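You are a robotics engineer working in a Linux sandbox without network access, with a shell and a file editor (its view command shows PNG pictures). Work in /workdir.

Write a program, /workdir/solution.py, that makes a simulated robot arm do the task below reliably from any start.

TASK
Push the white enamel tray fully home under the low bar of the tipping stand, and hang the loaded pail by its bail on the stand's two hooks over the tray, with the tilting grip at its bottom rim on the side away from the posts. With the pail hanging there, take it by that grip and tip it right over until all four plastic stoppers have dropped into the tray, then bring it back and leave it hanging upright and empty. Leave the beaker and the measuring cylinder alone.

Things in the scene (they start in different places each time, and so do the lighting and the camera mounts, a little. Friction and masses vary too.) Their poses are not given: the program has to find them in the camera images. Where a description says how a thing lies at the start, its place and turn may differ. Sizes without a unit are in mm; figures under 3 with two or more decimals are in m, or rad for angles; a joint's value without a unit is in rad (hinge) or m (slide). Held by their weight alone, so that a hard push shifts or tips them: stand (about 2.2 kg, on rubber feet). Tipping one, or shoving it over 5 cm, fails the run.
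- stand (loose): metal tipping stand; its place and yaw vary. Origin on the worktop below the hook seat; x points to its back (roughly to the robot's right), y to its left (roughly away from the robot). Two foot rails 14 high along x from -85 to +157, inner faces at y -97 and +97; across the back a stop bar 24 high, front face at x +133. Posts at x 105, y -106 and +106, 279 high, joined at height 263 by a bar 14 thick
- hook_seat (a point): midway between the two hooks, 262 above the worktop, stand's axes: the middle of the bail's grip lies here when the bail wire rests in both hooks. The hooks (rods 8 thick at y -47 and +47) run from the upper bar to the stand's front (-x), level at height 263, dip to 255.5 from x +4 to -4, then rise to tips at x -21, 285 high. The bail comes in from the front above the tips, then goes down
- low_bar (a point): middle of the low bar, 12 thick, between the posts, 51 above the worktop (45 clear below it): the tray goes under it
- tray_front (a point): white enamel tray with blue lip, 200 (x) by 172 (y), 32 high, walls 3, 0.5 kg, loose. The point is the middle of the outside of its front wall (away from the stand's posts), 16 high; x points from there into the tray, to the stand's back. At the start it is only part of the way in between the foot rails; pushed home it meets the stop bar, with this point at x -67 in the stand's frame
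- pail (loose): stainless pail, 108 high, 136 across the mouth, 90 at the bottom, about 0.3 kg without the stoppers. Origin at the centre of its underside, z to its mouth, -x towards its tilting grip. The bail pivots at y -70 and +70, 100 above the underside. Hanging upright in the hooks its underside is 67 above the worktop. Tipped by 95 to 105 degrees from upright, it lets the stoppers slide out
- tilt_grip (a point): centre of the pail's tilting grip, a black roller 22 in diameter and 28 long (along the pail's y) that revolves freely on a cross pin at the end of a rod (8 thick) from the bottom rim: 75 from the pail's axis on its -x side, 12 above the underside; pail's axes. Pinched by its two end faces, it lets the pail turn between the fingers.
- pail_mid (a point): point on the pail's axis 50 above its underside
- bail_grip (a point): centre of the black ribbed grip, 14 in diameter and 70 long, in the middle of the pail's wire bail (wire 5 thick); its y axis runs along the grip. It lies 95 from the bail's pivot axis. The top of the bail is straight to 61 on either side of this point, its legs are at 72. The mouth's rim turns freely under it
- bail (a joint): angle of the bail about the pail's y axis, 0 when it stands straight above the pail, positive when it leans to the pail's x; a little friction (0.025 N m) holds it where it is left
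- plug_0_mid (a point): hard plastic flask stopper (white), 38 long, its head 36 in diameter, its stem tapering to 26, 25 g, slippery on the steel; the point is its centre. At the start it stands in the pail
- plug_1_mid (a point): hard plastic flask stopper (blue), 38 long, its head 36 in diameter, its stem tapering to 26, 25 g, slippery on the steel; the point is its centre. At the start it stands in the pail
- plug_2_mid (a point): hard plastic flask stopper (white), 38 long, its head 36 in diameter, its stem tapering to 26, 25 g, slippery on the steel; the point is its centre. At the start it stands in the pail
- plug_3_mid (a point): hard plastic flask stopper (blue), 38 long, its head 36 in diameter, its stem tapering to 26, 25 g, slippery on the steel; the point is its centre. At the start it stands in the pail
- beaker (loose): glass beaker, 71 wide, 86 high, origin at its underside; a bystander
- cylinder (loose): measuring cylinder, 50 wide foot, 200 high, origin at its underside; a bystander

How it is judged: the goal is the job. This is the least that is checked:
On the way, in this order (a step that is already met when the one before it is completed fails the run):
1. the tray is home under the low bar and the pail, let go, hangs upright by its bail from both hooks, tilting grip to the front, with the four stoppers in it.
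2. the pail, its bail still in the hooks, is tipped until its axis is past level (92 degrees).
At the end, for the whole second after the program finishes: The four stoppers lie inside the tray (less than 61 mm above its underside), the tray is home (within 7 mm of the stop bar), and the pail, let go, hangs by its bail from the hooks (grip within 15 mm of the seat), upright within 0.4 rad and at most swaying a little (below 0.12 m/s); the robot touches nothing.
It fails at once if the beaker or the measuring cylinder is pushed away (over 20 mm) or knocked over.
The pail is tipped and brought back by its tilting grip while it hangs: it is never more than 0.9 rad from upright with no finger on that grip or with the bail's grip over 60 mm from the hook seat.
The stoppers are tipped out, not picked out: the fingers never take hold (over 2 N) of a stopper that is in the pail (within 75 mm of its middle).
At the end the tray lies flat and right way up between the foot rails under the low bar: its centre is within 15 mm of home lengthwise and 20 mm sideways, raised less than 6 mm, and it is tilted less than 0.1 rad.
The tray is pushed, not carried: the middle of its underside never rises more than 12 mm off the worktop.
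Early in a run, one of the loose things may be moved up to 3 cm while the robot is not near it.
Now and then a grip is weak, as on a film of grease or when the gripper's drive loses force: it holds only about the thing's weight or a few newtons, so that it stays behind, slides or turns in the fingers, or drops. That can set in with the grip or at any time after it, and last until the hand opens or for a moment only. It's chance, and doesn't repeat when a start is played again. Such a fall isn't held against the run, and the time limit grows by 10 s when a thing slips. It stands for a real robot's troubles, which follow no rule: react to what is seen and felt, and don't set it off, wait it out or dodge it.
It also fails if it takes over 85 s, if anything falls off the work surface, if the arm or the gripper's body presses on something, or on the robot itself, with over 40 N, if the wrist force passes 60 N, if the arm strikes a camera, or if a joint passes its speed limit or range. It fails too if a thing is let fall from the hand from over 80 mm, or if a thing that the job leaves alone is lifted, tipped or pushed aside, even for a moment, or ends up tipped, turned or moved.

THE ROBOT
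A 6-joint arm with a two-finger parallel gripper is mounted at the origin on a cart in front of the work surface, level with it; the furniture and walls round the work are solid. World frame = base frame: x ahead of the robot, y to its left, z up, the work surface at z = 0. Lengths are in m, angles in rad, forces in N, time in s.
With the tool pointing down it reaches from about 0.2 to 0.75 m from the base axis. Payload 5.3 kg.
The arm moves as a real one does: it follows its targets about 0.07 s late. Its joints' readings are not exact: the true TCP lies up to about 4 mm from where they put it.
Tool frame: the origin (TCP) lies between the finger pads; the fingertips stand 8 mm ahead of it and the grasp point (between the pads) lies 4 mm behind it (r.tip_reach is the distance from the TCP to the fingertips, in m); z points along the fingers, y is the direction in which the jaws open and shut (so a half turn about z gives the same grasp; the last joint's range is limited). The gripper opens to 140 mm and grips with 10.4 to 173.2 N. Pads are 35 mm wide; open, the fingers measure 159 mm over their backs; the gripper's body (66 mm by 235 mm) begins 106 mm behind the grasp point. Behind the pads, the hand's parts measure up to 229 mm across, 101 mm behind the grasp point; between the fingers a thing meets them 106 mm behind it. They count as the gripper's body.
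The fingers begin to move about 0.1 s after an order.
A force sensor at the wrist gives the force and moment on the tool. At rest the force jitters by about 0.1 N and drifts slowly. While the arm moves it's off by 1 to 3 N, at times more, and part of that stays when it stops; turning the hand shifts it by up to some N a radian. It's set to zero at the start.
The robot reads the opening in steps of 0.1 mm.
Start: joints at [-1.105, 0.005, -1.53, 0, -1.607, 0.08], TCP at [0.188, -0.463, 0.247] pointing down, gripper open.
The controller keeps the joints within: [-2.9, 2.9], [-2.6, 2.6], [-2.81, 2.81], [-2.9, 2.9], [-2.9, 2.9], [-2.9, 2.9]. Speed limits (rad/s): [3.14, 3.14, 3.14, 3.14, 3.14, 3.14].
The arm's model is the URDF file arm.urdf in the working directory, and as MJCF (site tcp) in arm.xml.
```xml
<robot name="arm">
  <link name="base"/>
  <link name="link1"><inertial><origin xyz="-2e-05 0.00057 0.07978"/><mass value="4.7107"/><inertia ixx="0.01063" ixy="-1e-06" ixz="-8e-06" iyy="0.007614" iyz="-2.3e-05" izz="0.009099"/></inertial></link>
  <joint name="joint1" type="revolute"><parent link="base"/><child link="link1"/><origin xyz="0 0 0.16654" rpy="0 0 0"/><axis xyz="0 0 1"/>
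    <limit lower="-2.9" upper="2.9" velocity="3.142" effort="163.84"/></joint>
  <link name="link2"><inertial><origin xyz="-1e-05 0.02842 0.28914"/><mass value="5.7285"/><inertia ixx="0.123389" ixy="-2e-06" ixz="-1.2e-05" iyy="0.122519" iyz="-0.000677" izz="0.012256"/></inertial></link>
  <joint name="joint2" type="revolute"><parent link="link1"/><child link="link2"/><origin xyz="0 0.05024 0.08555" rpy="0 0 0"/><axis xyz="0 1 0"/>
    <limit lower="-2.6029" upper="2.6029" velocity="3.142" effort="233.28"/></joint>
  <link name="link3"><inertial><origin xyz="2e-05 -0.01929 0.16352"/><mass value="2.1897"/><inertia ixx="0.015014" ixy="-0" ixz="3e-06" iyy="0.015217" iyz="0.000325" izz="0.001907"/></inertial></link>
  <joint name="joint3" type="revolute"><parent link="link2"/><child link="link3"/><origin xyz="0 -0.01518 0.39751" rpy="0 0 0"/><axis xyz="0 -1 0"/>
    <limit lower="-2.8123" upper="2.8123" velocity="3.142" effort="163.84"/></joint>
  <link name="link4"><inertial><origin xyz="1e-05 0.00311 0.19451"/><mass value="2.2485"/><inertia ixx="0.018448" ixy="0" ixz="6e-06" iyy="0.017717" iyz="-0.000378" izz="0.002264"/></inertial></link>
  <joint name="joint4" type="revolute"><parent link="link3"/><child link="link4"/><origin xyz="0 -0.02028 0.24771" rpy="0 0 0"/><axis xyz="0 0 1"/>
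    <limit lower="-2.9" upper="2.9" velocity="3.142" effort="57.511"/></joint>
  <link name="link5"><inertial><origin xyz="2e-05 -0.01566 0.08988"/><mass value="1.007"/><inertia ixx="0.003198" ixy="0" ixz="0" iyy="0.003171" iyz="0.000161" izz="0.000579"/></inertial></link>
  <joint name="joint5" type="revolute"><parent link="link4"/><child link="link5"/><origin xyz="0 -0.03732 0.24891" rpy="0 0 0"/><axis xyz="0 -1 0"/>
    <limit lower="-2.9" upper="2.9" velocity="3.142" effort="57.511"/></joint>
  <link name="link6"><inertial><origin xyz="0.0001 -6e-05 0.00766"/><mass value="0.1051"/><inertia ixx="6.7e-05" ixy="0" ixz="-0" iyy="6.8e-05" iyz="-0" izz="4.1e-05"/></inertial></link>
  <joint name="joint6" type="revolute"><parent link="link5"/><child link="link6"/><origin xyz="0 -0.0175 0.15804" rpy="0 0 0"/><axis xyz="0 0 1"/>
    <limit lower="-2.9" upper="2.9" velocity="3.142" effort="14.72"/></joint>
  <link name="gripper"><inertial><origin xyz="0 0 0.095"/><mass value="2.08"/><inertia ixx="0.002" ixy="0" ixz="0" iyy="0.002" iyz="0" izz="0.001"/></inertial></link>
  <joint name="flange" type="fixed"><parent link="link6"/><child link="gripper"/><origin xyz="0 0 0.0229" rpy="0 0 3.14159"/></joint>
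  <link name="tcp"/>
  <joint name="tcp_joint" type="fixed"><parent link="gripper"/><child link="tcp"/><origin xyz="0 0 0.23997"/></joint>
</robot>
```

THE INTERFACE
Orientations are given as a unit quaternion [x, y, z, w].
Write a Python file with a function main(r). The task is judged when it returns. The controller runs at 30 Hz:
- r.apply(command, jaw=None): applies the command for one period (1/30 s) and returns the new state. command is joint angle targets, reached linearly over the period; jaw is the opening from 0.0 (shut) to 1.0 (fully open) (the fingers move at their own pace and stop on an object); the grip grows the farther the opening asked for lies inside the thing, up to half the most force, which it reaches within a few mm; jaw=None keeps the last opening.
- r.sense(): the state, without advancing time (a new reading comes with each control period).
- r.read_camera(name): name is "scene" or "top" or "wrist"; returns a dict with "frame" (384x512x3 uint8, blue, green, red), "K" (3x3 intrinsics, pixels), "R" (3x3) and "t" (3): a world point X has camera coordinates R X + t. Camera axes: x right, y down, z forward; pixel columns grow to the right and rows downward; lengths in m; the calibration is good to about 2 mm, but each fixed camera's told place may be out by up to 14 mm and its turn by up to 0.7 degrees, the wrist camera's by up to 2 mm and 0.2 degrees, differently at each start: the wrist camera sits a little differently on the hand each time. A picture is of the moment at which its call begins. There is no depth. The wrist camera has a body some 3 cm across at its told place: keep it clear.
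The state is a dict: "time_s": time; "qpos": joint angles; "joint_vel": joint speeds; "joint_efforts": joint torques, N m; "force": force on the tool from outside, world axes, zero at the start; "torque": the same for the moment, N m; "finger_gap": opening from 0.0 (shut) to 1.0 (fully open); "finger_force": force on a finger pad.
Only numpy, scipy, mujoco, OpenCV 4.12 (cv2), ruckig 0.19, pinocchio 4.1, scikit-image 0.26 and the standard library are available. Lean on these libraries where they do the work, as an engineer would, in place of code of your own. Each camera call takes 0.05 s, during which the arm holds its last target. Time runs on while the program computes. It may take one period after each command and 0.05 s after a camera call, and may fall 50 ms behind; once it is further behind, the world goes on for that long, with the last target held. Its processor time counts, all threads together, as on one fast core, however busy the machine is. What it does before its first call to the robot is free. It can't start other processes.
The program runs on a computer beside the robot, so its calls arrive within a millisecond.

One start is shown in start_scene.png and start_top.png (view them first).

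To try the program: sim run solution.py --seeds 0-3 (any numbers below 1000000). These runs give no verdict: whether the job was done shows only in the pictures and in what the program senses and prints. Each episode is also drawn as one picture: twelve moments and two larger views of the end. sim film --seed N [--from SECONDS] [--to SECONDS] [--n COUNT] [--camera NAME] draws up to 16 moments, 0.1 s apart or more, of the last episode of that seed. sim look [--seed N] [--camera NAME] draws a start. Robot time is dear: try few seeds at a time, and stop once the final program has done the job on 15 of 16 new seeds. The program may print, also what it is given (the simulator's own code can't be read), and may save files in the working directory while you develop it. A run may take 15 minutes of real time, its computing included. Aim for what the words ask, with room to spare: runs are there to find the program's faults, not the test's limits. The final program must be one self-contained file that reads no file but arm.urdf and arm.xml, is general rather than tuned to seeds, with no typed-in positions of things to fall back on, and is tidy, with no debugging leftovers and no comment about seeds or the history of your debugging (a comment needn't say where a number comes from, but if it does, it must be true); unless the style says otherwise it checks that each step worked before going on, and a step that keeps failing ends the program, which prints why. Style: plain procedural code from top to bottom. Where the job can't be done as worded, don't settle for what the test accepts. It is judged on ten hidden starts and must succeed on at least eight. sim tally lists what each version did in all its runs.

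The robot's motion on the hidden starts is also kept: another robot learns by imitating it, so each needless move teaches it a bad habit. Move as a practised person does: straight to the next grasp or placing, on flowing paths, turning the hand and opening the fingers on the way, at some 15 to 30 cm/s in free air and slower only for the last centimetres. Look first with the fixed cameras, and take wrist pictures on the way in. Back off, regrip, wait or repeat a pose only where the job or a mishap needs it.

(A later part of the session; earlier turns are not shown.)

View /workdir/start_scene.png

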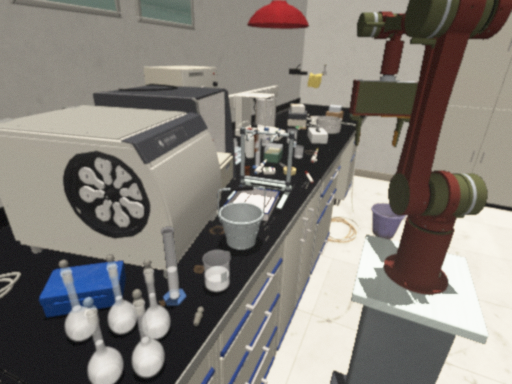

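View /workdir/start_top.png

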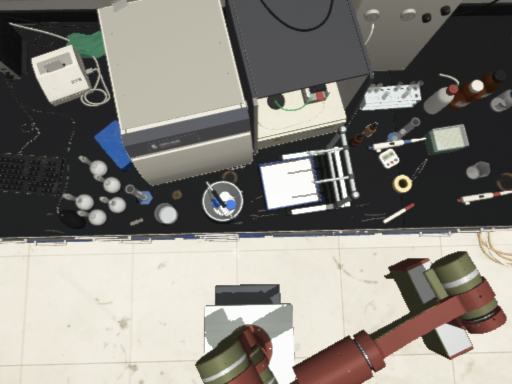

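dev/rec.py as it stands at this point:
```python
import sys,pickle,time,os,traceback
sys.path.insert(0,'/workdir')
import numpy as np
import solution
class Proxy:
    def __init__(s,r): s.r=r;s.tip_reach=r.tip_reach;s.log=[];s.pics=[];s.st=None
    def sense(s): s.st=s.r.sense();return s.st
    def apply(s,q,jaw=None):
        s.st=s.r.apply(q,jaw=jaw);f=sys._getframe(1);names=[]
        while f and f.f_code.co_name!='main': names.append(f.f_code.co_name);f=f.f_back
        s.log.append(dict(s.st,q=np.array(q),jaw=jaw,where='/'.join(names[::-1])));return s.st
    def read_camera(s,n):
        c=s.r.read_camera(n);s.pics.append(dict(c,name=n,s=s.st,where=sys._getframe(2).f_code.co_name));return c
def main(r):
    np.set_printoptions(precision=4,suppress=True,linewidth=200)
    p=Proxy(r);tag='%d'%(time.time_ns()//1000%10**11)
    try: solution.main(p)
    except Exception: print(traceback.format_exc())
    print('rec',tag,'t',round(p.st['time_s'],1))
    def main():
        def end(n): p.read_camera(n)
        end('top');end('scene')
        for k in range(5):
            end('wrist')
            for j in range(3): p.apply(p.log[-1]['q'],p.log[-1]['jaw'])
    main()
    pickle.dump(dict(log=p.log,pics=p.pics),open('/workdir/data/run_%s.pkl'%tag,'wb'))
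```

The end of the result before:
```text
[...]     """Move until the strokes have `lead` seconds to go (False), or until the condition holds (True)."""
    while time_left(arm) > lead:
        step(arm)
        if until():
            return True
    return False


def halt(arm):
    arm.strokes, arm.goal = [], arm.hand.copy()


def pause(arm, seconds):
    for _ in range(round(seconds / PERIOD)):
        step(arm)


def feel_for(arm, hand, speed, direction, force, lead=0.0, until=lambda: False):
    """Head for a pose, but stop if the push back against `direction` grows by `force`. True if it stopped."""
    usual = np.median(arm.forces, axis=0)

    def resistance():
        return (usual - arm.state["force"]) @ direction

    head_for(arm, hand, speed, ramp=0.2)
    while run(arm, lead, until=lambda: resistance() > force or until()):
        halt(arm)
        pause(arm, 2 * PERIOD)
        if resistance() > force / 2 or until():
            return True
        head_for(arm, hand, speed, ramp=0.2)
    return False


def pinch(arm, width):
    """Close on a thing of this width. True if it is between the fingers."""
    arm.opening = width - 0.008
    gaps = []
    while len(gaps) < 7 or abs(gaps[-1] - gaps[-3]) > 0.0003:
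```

```bash
cd /workdir && sim run dev/rec.py --seeds 2008 | grep -v drawn; sim run dev/rec.py --seeds 2010 | grep -v drawn; cat dev/show.py; cat dev/ov.py; cat dev/fake.py; ls data | wc -l
```

```text
seed 2008: ran (36.82 s, 0.15 s of it while the program computed)
  peaks (forces smoothed over 0.04 s; joint_speed as a share of its limit): {'wrist_N': 7.25, 'joint_speed': 0.79}
  printed:
    The pail is swinging; steadying it.
    The pail is swinging; steadying it.
    The pail is swinging; steadying it.
    The pail is swinging; steadying it.
    Stopped: the pail does not hang still in the hooks with its tilting grip to the front
    rec 30545016823 t 34.7
1 run
seed 2010: ran (25.56 s, 0.14 s of it while the program computed)
  peaks (forces smoothed over 0.04 s; joint_speed as a share of its limit): {'wrist_N': 12.69, 'joint_speed': 0.76}
  printed:
    Stopped: a stopper has bounced out of the tray
    rec 30689119095 t 23.4
1 run
from common import *
import sys
np.set_printoptions(precision=2,suppress=True,linewidth=200)
def load(tag=''): return pickle.load(open(sorted(glob.glob('/workdir/data/run_*%s.pkl'%tag))[-1],'rb'))
if __name__=='__main__':
    o=load(sys.argv[1] if len(sys.argv)>1 else '');ims=[]
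    for c in o['pics']:
        im=c['frame'].copy();cv2.putText(im,'%d %s %.1f'%(len(ims),c['where'],c['s']['time_s']),(5,375),0,.6,(0,255,255));ims.append(im)
    cv2.imwrite('/tmp/a.png',tile(ims,4))
from trayfit import *
ims=[]
for tag in sys.argv[1:]:
    o=load(tag);st=stand_of(o)
    for w in ('carry','come_round','pour'):
        cs=[c for c in o['pics'] if c['where']==w]
        if not cs: continue
        c=cs[-1];v=view(c);im=cv2.resize(c['frame'],None,fx=2,fy=2,interpolation=cv2.INTER_CUBIC)
        for a,b in [((-.085,.097,.014),(.157,.097,.014)),((-.085,-.097,.014),(.157,-.097,.014)),((.105,.106,0),(.105,.106,.279)),((.105,-.106,0),(.105,-.106,.279))]:
            p=S.project(v,np.array([S.to_world(st,*a),S.to_world(st,*b)]))[0]*2+.5
            cv2.line(im,tuple(p[0].astype(int)),tuple(p[1].astype(int)),(0,0,255),1)
        ims.append(im[:600])
cv2.imwrite('/tmp/a.png',tile(ims,2))
# kinematic dry run of the motion over the scanned starts, with perception stubbed
import sys,os,pickle;os.chdir('/workdir');sys.path[:0]=['/workdir','/workdir/dev']
import numpy as np,solution as S,clear as C
from types import SimpleNamespace as NS
from multiprocessing import Pool
np.set_printoptions(precision=3,suppress=True,linewidth=200)
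class R:
    tip_reach=.008
    def __init__(s): s.q=np.array([-1.105,.005,-1.53,0,-1.607,.08]);s.t=0;s.g=1;s.log=[]
    def sense(s): return dict(qpos=s.q,finger_gap=s.g,force=np.zeros(3),time_s=s.t)
    def apply(s,q,jaw):
        s.v=abs(q-s.q).max()*30;s.q=q;s.t+=1/30
        lo={6:.1,20:.2}.get(round(jaw*140),0);s.g=max(s.g+np.clip(jaw-s.g,-.05,.05),lo)
        f=sys._getframe(1);arm=f.f_locals['arm'];n=[]
        while f.f_code.co_name!='main':n.append(f.f_code.co_name);f=f.f_back
        s.log.append(('tip' if 'swing' in n else 'carry' if 'carry' in n else n[-1],arm.hand.copy(),q,s.v,s.g*.14));return s.sense()
ff=S.feel_for
S.feel_for=lambda a,h,*k,**w:ff(a,h-np.r_[k[1]*(.012 if k[1][2]==0 and not w else 0),0,0,0],*k,**w) or not w
def one(row):
    n,st,tray,pail,_,_,rm=row;cr=np.interp(rm,[.17,.205],[1,0])
    if n%2: pail=S.half_turned(pail)
    S.survey=lambda a:(0,st.copy(),tray,pail);S.look=lambda *a:NS(grey=0,blue=0);S.fit_pail=lambda v,p:(p,1);calls=[];S.fit_tray=lambda v,t,reach:(calls.append(1),t+np.r_[S.to_world(st,.002,.003)-st[:3],0]*(len(calls)>1))[1];S.stem_vote=lambda *a:1;S.room_in_front=lambda *a:rm
    S.search=lambda v,i,m,p,g:p;S.refine=lambda v,i,m,p,g:(p,1);S.print=lambda *a:print(n,*a) if a[0]=='Stopped:' else 0
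    S.fit_hanging_pail=lambda v,s:(np.r_[S.to_world(s,0,.003-.005*cr,.167),s[3],0,-.06],1);S.stoppers_inside=S.stoppers_astray=lambda *a:False
    r=R();S.main(r);out={};cam=lip=9
    st0=st
    for w,h,q,v,g in r.log[::2]:
        st=np.r_[S.to_world(st0,.022*(rm<.138)*(w in('empty_pail','tip','push_tray'))),st0[3]]
        out[w]=min(out.get(w,9),C.furn(C.hand(h)))
        cam=min(cam,C.hooks(C.local(C.hand(h,C.CAM[None]),st)-[0,.003,0])-.015)
        if w=='empty_pail': lip=min(lip,C.seg(C.local(C.hand(h,C.fingers(g)),st),(-.065,-.08,.03),(-.065,.08,.03)).min()-.002)
    return n,cr,r.t,np.abs([l[2] for l in r.log]).max(0),out,cam,lip
res=Pool(4).map(one,pickle.load(open('data/looks.pkl','rb')))
print('joints',np.max([r[3] for r in res],0),'time',np.percentile([r[2] for r in res],[0,50,100]),'cramped',np.histogram([r[1] for r in res],[0,.01,.5,.99,1])[0])
for k in res[0][4]: print(k,[(r[0],round(r[4][k]*1e3),round(float(r[1]),1)) for r in sorted([r for r in res if k in r[4]],key=lambda r:r[4][k])[:14]])
print('cam',np.percentile([r[5]*1e3 for r in res],[0,10,25,50]),'lip',min(r[6] for r in res))
60
```

```bash
cd /workdir/dev && python3 show.py 30545016823 && cp /tmp/a.png /tmp/a1.png && python3 show.py 30689119095; cat trayfit.py common.py | head -80
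```

View /tmp/a1.png

View /tmp/a.png

```text
from log import *
import cv2
class FakeR:
    tip_reach=.008
    def __init__(s,c): s.c=c
    def read_camera(s,n): return s.c
def view(c):
    A.robot=FakeR(c);A.state=c['s'];return S.look(A,c['name'])
def stand_of(o):
    top=view(o['pics'][0]);st,tr,_=S.find_stand_and_tray(top)
    v=view([c for c in o['pics'] if c['where']=='carry'][-1])
    return S.refine(v,v.grey,S.stand_model,S.search(v,v.grey,S.stand_model,st,S.around(.06)),[.01,.01,.003,.05])[0]
if __name__=='__main__':
  np.set_printoptions(precision=4)
  for tag in sys.argv[1:]:
    o=load(tag);st=stand_of(o);v=view([c for c in o['pics'] if c['where'] in('tip','pour')][-1])
    s2,a=S.refine(v,v.grey,S.stand_model,st,[.005,.005,.003,.02])
    t=np.r_[S.to_world(s2,-.067),s2[3]];t=S.search(v,v.blue,S.tray_model,t,{0:(.012,.003),1:(.012,.003),3:(.1,.02)})
    t,b=S.refine(v,v.blue,S.tray_model,t,[.005,.005,0,.03])
    print(tag,'stand shift',S.to_local(st,s2),round(s2[3]-st[3],3),round(a,2),'tray',S.to_local(s2,t),round(t[3]-s2[3],3),round(b,2))
import pickle,glob,numpy as np,cv2
def starts(): return [pickle.load(open(f,'rb')) for f in sorted(glob.glob('/workdir/data/start_*.pkl'))]
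def tile(ims,nc):
    while len(ims)%nc: ims.append(np.zeros_like(ims[0]))
    return np.vstack([np.hstack(ims[i:i+nc]) for i in range(0,len(ims),nc)])
def draw(V,view,rodsets,centre,half,scale):
    uv=V.project(view,np.array(centre,float))[0];x0,y0=int(uv[0]-half[0]),int(uv[1]-half[1])
    A=np.array([[scale,0,-x0*scale],[0,scale,-y0*scale]],float)
    im=cv2.warpAffine(view.frame,A,(int(2*half[0]*scale),int(2*half[1]*scale)),flags=cv2.INTER_CUBIC)
    for rods in rodsets:
        c,n,h=V.outline(view,rods)
        for p in np.vstack([c+n*h,c-n*h]):
            q=(p-[x0,y0])*scale
            if abs(q).max()<5000: cv2.circle(im,(int(round(q[0])),int(round(q[1]))),1,(0,0,255),-1)
    return im
```

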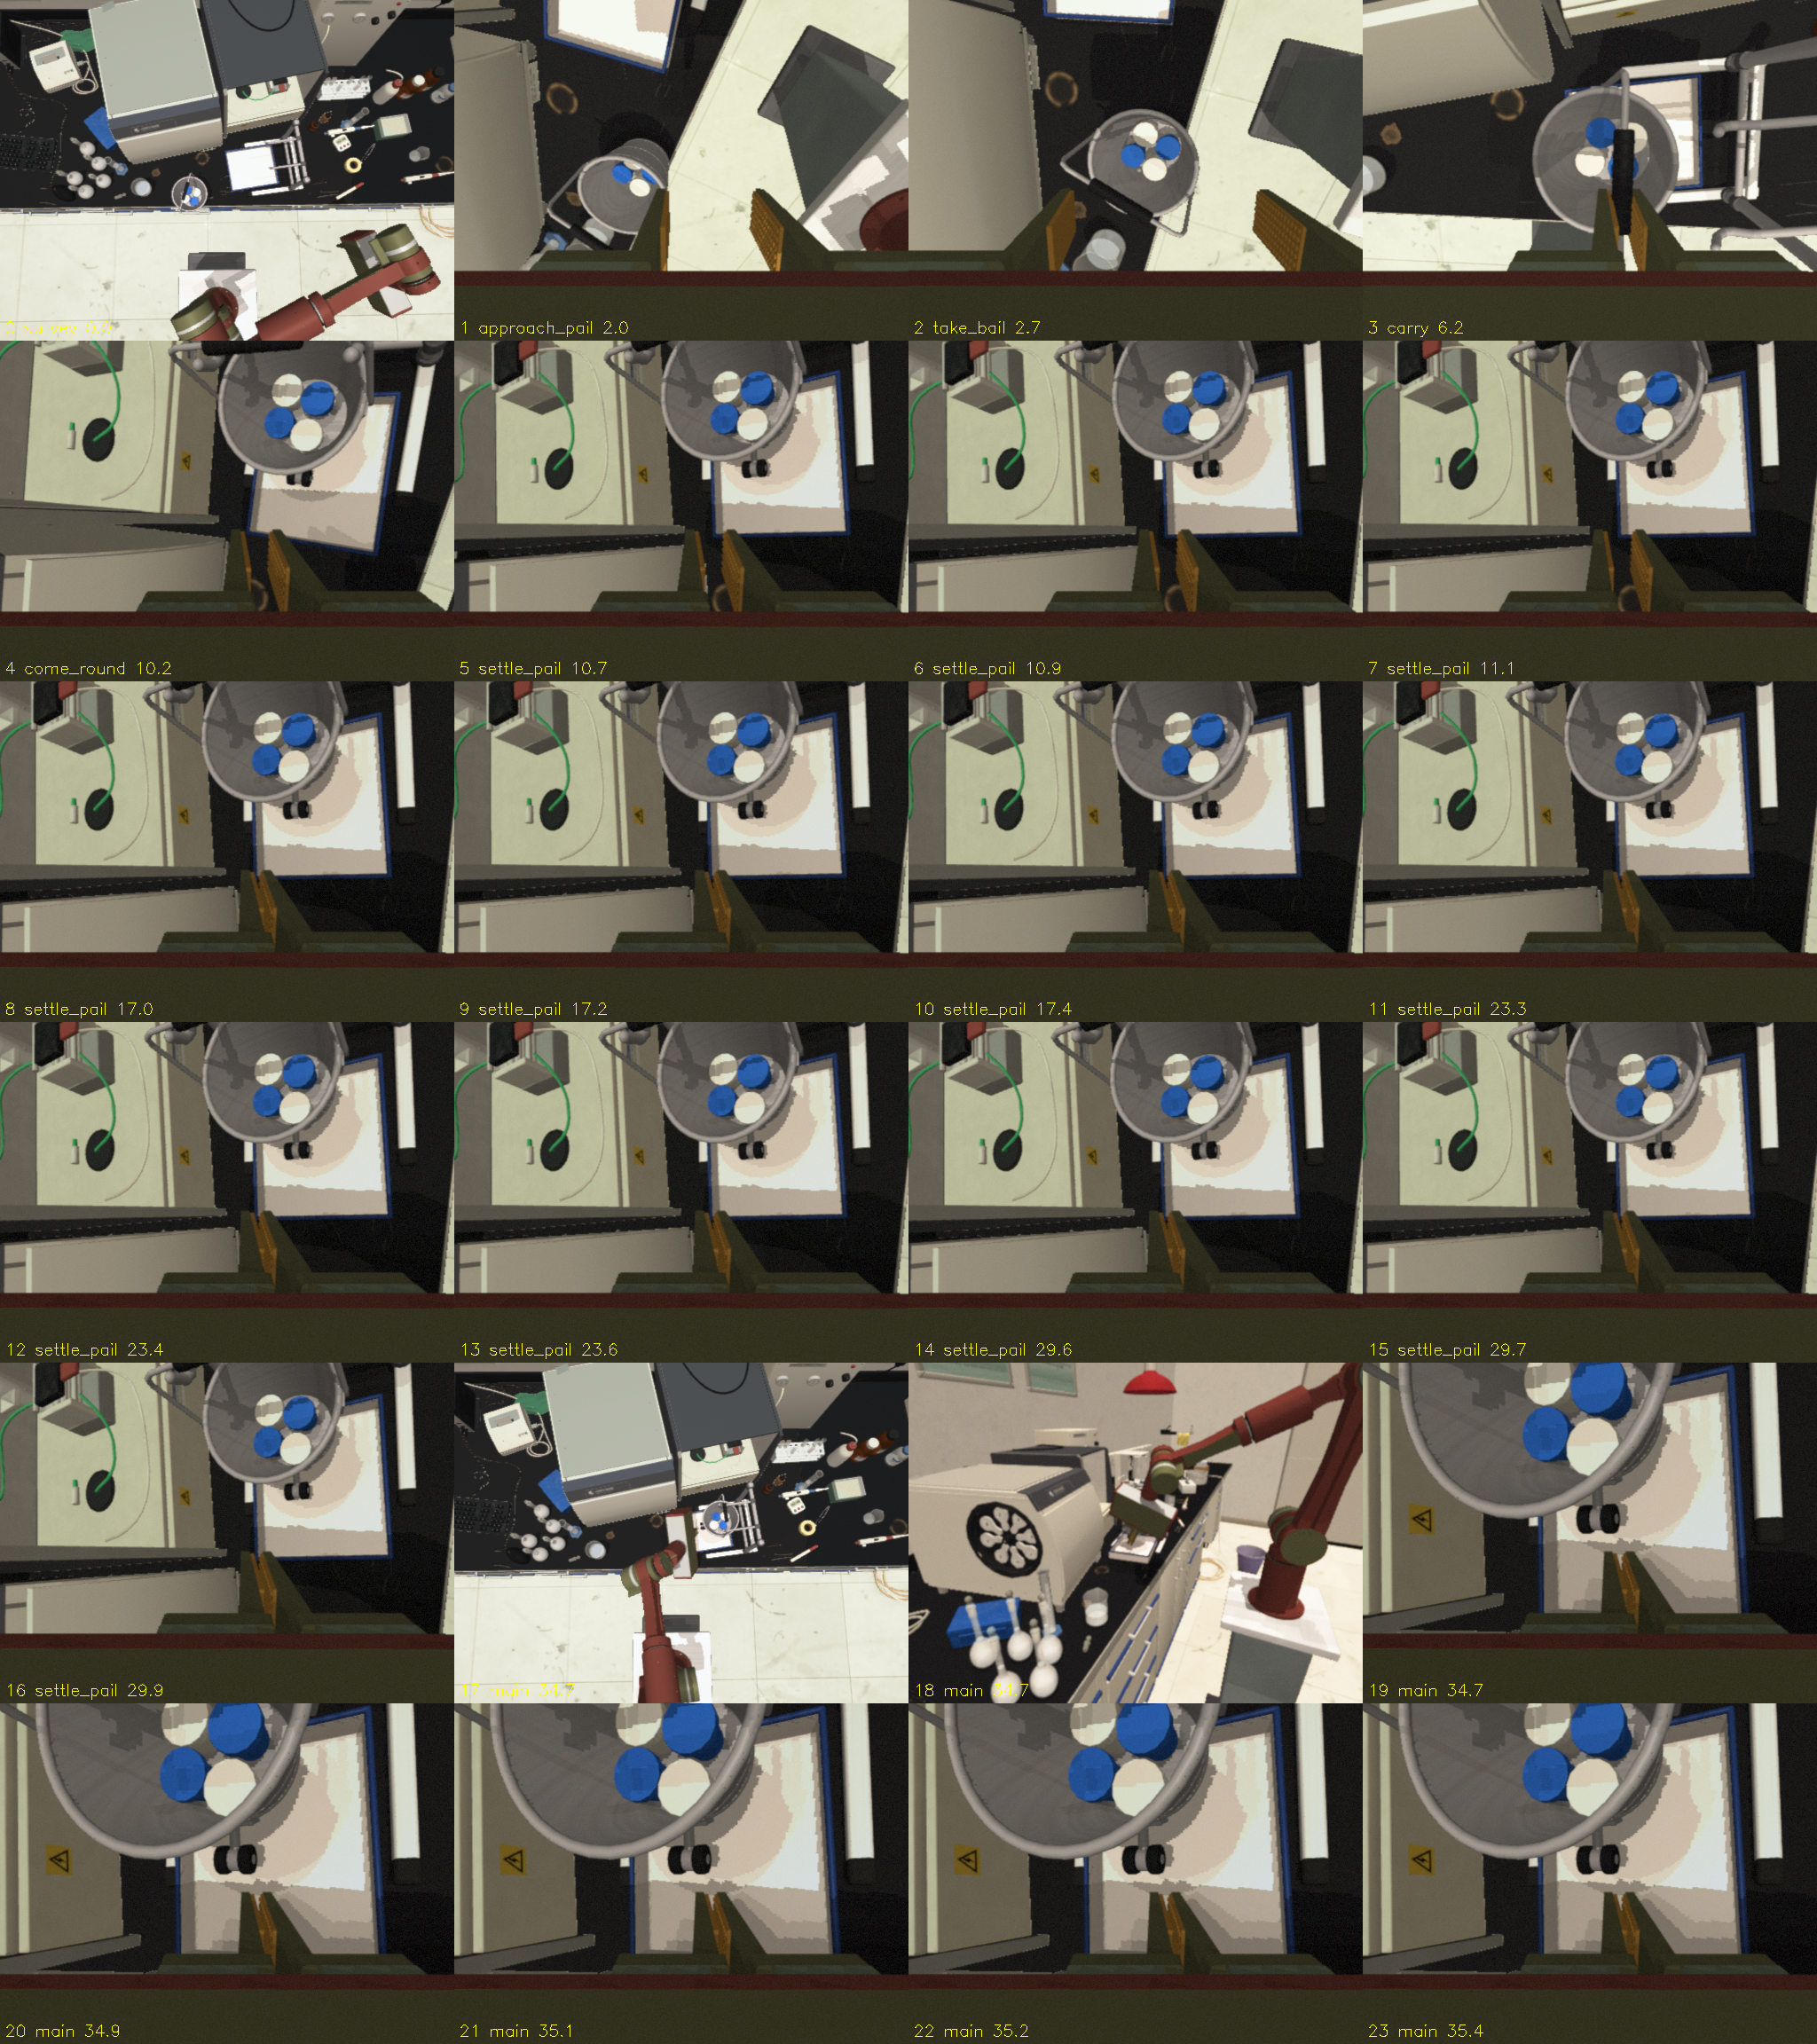

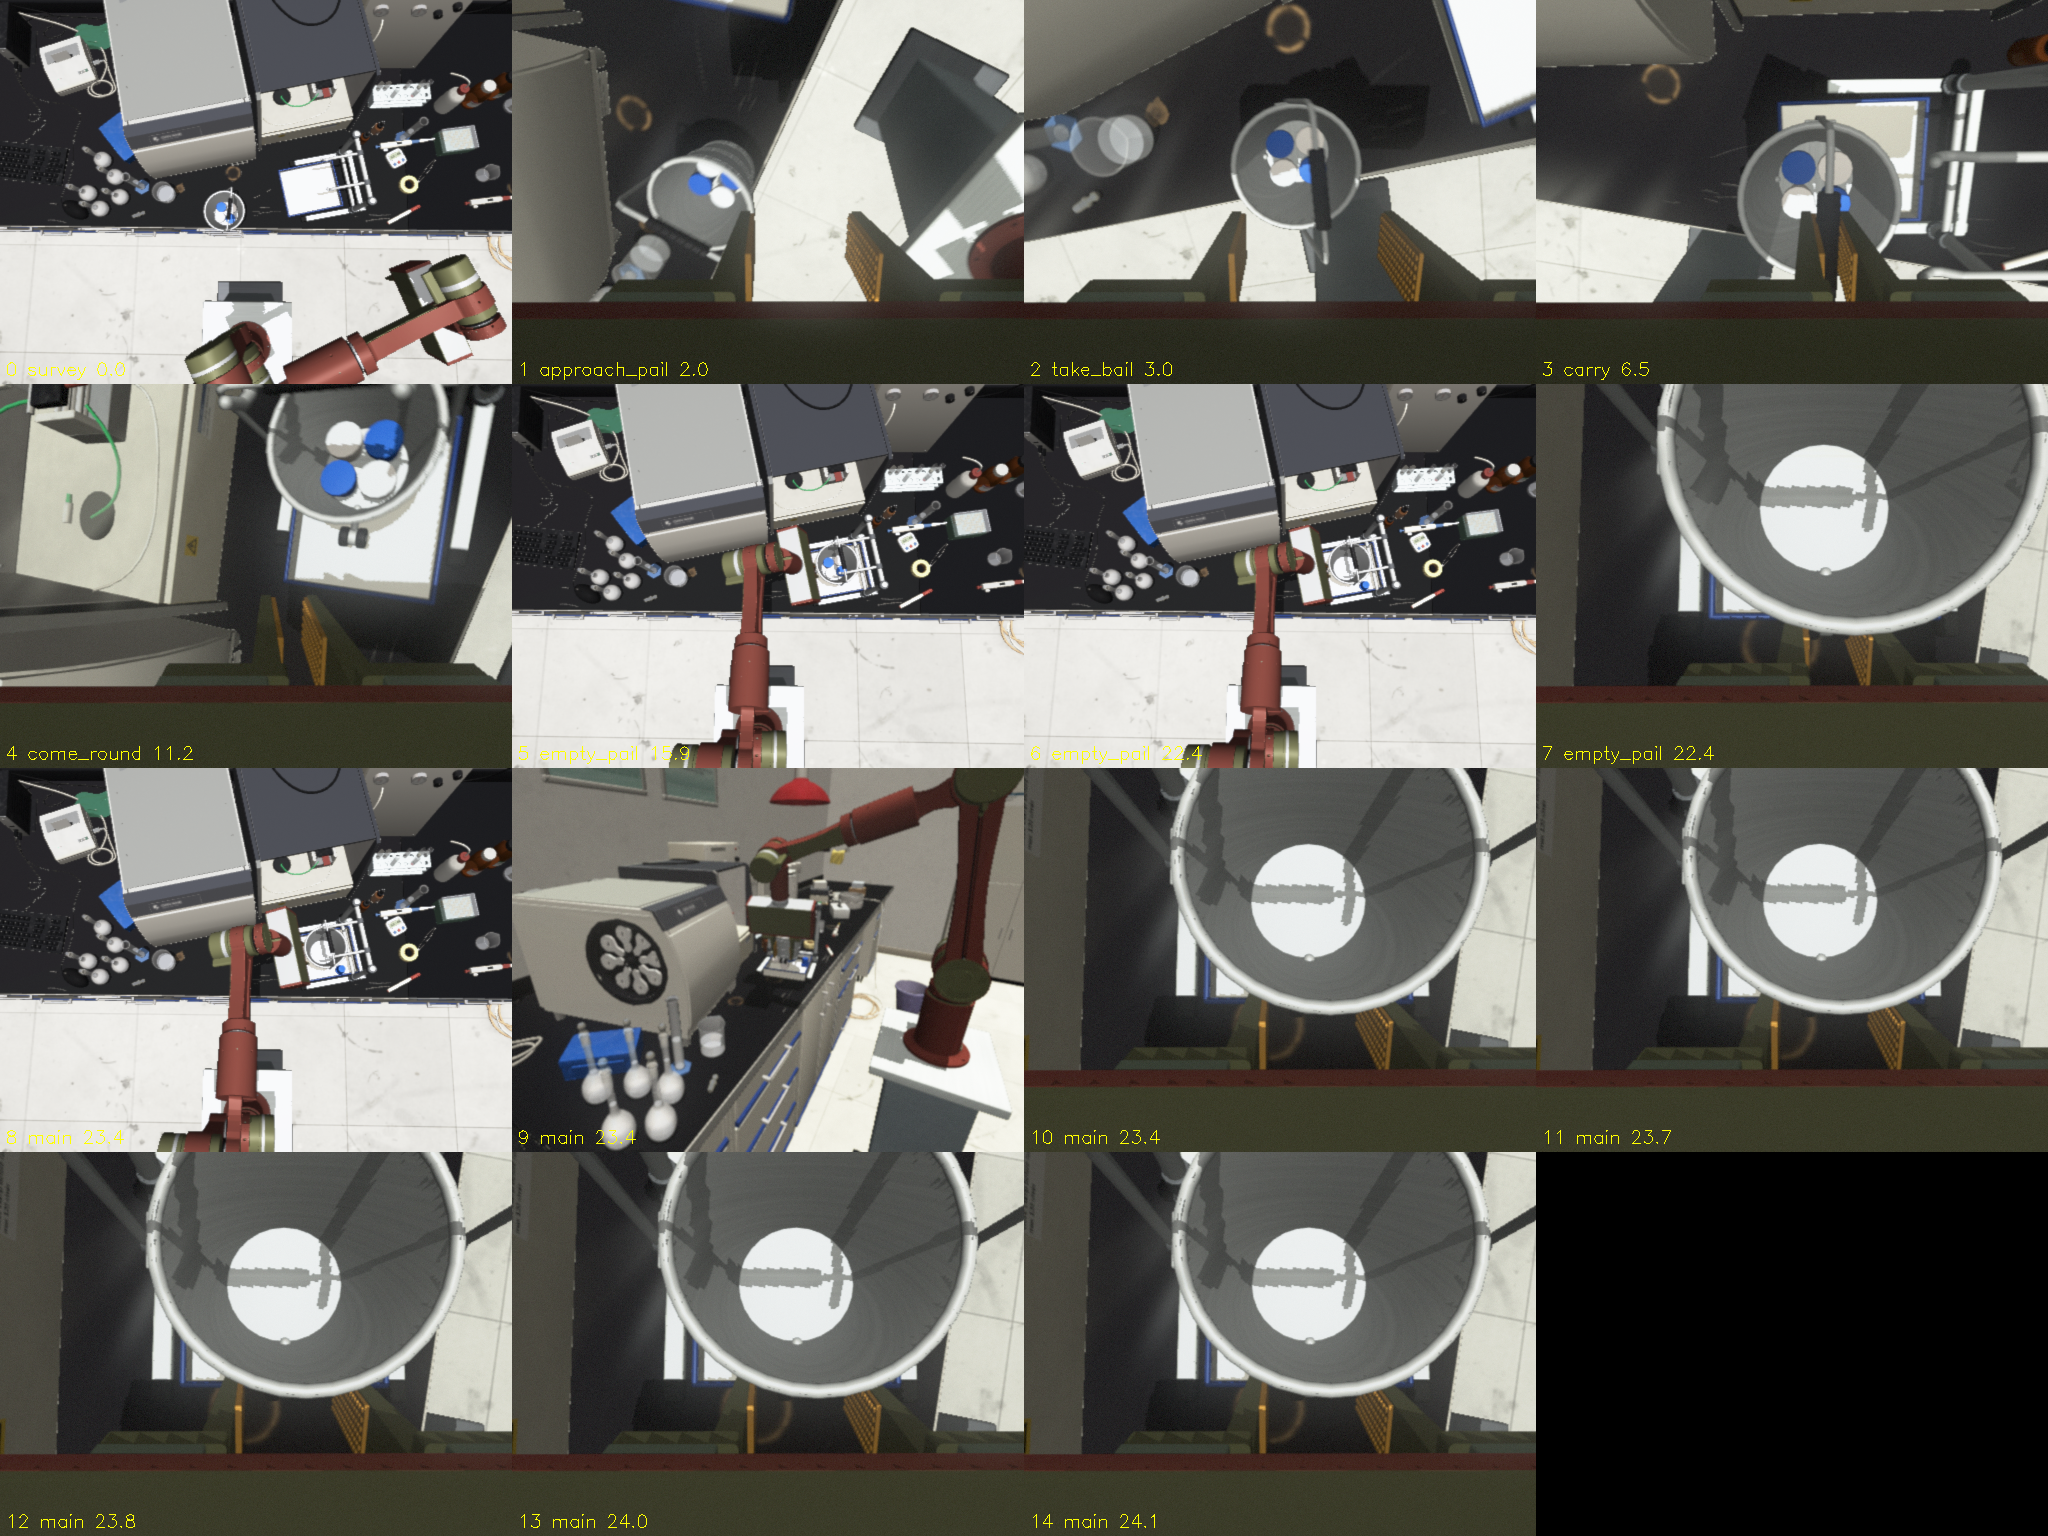

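```bash
cd /workdir/dev && cat log.py | head -20; cat > t2008.py <<'E'
from trayfit import *
from common import draw
np.set_printoptions(precision=4)
o=load('30545016823');P=o['pics']
top=view(P[0]);pail,sh=S.find_pail(top);print('top',pail,sh,S.stem_vote(top,pail))
v=view(P[1]);seen=S.search(v,v.grey,S.pail_model,pail,S.around(.06));seen,sh=S.refine(v,v.grey,S.pail_model,seen,[.01,.01,.002,0,0,0]);print('app',seen,sh,S.stem_vote(v,seen))
if S.stem_vote(top,pail)+2*S.stem_vote(v,seen)<0: seen=S.half_turned(seen)
v2=view(P[2]);p2,sh=S.fit_pail(v2,seen);print('take',p2,sh)
ims=[]
for vv,c,p in((top,P[0],pail),(v,P[1],seen),(v2,P[2],p2)):
    vv.frame=c['frame'];k=40 if vv is top else 120;ims.append(draw(S,vv,[S.pail_model(p[None])[0]],p[:3],(k,k),300/k))
cv2.imwrite('/tmp/a1.png',np.hstack(ims))
for l in o['log'][60:200:4]:
    t,ax=S.forward(A,l['qpos']);print(round(l['time_s'],2),l['where'],S.to_local(p2,t),round(l['finger_gap']*140,1),l['force'].round(1),l['torque'].round(2))
o=load('30689119095');P=o['pics'];b,a=view(P[5]),view(P[6])
change=np.maximum(a.grey-b.grey,a.blue-b.blue)
sp=cv2.morphologyEx((change>.35).astype(np.uint8),cv2.MORPH_OPEN,np.ones((4,4)))
im=P[6]['frame'].copy();im[sp>0]=(0,0,255)
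cv2.imwrite('/tmp/a.png',cv2.resize(np.hstack([x[120:260,200:420] for x in (P[5]['frame'],P[6]['frame'],im)]),None,fx=3,fy=3))
print(cv2.connectedComponentsWithStats(sp)[2],P[5]['s']['qpos']-P[6]['s']['qpos'])
E
python3 t2008.py
```

View /tmp/a1.png

View /tmp/a.png

```text
import sys,os
from show import *
os.chdir('/workdir');sys.path.insert(0,'/workdir')
import solution as S,mujoco
from types import SimpleNamespace as NS
m=mujoco.MjModel.from_xml_path('arm.xml');A=NS(model=m,data=mujoco.MjData(m))
def gp(q): p,R=S.forward(A,q);return p+R@S.GRASP_POINT
if __name__=='__main__':
    o=load(sys.argv[1]);t0,t1,k=float(sys.argv[2]),float(sys.argv[3]),int(sys.argv[4])
    L=o['log']
    for i in range(1,len(L),k):
        l=L[i]
        if t0<=l['time_s']<=t1:
            p=gp(l['qpos']);v=np.linalg.norm(p-gp(L[i-1]['qpos']))/(l['time_s']-L[i-1]['time_s'])
            print('%.2f'%l['time_s'],(p*1000).round(1),'err',((gp(l['q'])-p)*1000).round(1),'v %.2f'%v,'F',l['force'].round(1),'gap %.1f ff %.0f'%(l['finger_gap']*140,l['finger_force']),l['where'][:22])
top [ 0.449   0.099   0.1     0.1885 -0.6632  0.    ] 0.6403677656843856 -1.2541347
app [ 0.4552  0.1123  0.1021  0.1885 -0.6632  0.    ] 0.6945733 -1.4370804
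take [ 0.4547  0.1098  0.1033 -2.7893  0.6836 -0.    ] 0.47980468337600296
2.28 hang_pail/take_bail/run/step [0.1025 0.0957 0.1718] 97.3 [ 1.2 -2.   0.2] [-0.94  0.14 -0.04]
2.42 hang_pail/take_bail/run/step [0.0874 0.0725 0.1685] 128.8 [-0.2 -4.6 -0.6] [-0.95  0.3  -0.03]
2.55 hang_pail/take_bail/run/step [0.0679 0.0413 0.1639] 132.4 [-0.6  0.1  0.7] [-0.44  0.39  0.01]
2.68 hang_pail/take_bail/run/step [0.0492 0.012  0.1599] 132.6 [ 0.9  3.2 -1.5] [0.01 0.47 0.03]
2.87 hang_pail/take_bail/run/step [ 0.0375 -0.0067  0.1592] 132.6 [-0.4  2.3  0.3] [0.16 0.53 0.04]
3.0 hang_pail/take_bail/run/step [ 0.0326 -0.0097  0.1535] 132.6 [ 0.1 -0.2  1.4] [-0.03  0.47 -0.03]
3.13 hang_pail/take_bail/run/step [ 0.0292 -0.0065  0.1376] 132.6 [ 0.4 -0.3  2. ] [-0.13  0.47 -0.02]
3.27 hang_pail/take_bail/run/step [ 0.0257 -0.0036  0.1158] 132.6 [-1.4  0.2 -0.1] [-0.13  0.51  0.  ]
3.4 hang_pail/take_bail/run/step [ 0.0227 -0.0019  0.0964] 132.6 [-0.   0.3 -1. ] [-0.19  0.52  0.01]
3.53 hang_pail/take_bail/run/step [ 0.0209 -0.0009  0.0864] 132.6 [ 0.3 -0.  -0.5] [-0.19  0.52  0.01]
3.67 hang_pail/take_bail/pinch/step [ 0.0201 -0.0005  0.0846] 132.6 [-0.4 -0.3  0.1] [-0.17  0.5  -0.01]
3.8 hang_pail/take_bail/pinch/step [ 0.02   -0.0001  0.0841] 122.5 [-0.1 -0.1  0.1] [-0.18  0.51 -0.01]
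3.93 hang_pail/take_bail/pinch/step [0.0195 0.0002 0.084 ] 85.6 [1.2 0.  1.2] [-0.15  0.09 -0.03]
4.07 hang_pail/take_bail/pinch/step [0.0196 0.0002 0.0838] 45.9 [1.3 0.4 0.7] [-0.11  0.31  0.  ]
4.2 hang_pail/take_bail/pinch/step [ 0.0196 -0.0001  0.0837] 12.7 [ 1.8 -2.7 -3.4] [-0.94  0.41 -0.44]
4.33 hang_pail/carry/run/step [ 0.0196 -0.      0.0837] 12.5 [ 0.7 -0.5 -1.7] [-0.47  0.33 -0.03]
4.47 hang_pail/carry/run/step [ 0.0197 -0.0001  0.0836] 12.5 [ 0.1 -0.2 -4.1] [-0.25  0.83  0.01]
4.6 hang_pail/carry/run/step [ 0.0214 -0.0002  0.0913] 12.5 [-0.3  0.2 -7.1] [-0.3   1.07 -0.  ]
4.73 hang_pail/carry/run/step [ 0.0205 -0.0002  0.1132] 12.5 [ 0.4 -1.3 -4.6] [-0.29  1.   -0.01]
4.87 hang_pail/carry/run/step [0.0198 0.0001 0.1383] 12.5 [-0.2  0.7 -4.8] [-0.11  0.97  0.03]
5.0 hang_pail/carry/run/step [0.019  0.0037 0.1618] 12.5 [-1.5  1.1 -3. ] [-0.05  1.    0.04]
5.13 hang_pail/carry/run/step [0.0167 0.015  0.1785] 12.5 [-0.6  2.5 -3.5] [-0.06  0.93  0.03]
5.27 hang_pail/carry/run/step [0.013  0.0359 0.1855] 12.5 [-0.8  0.8 -2.9] [-0.16  0.84  0.05]
5.4 hang_pail/carry/run/step [0.008  0.065  0.1878] 12.5 [-1.   0.6 -3.8] [-0.31  0.65  0.03]
5.53 hang_pail/carry/run/step [0.0022 0.0978 0.19  ] 12.5 [-0.1 -0.3 -4.8] [-0.39  0.43  0.02]
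5.67 hang_pail/carry/run/step [-0.0046  0.128   0.1923] 12.5 [-0.1  1.2 -4.8] [-0.27  0.3   0.02]
5.8 hang_pail/carry/run/step [-0.0109  0.16    0.1946] 12.5 [ 0.8  0.2 -4.7] [-0.3   0.16  0.01]
5.93 hang_pail/carry/run/step [-0.0166  0.1926  0.1969] 12.5 [ 0.7  1.7 -4. ] [-0.29  0.08  0.01]
6.07 hang_pail/carry/run/step [-0.0216  0.2209  0.1987] 12.5 [ 0.3  0.3 -4.3] [-0.31 -0.04  0.02]
6.25 hang_pail/carry/run/step [-0.0253  0.2433  0.2001] 12.5 [-0.6 -0.  -4.4] [-0.21 -0.09 -0.  ]
6.38 hang_pail/carry/run/step [-0.0262  0.25    0.201 ] 12.5 [ 0.5  1.9 -4.5] [ 0.06 -0.05  0.02]
6.52 hang_pail/carry/run/step [-0.0238  0.259   0.2021] 12.5 [ 0.   2.  -4.8] [0.16 0.09 0.02]
6.65 hang_pail/carry/run/step [-0.0189  0.2732  0.2032] 12.5 [-0.3  1.8 -5.5] [0.1  0.08 0.02]
6.78 hang_pail/carry/run/step [-0.0125  0.2916  0.204 ] 12.5 [-0.7  0.9 -3.9] [-0.01  0.09  0.02]
6.92 hang_pail/carry/run/step [-0.0064  0.3095  0.2047] 12.5 [-0.3  0.4 -4.4] [-0.09  0.07  0.01]
[[     0      0    512    384 196471]
 [   313    176      8      8     56]
 [   327    184      4      4     16]
 [   337    199      9      9     65]] [ 0.0011  0.0021 -0.0019 -0.0027  0.0014  0.0008]
```

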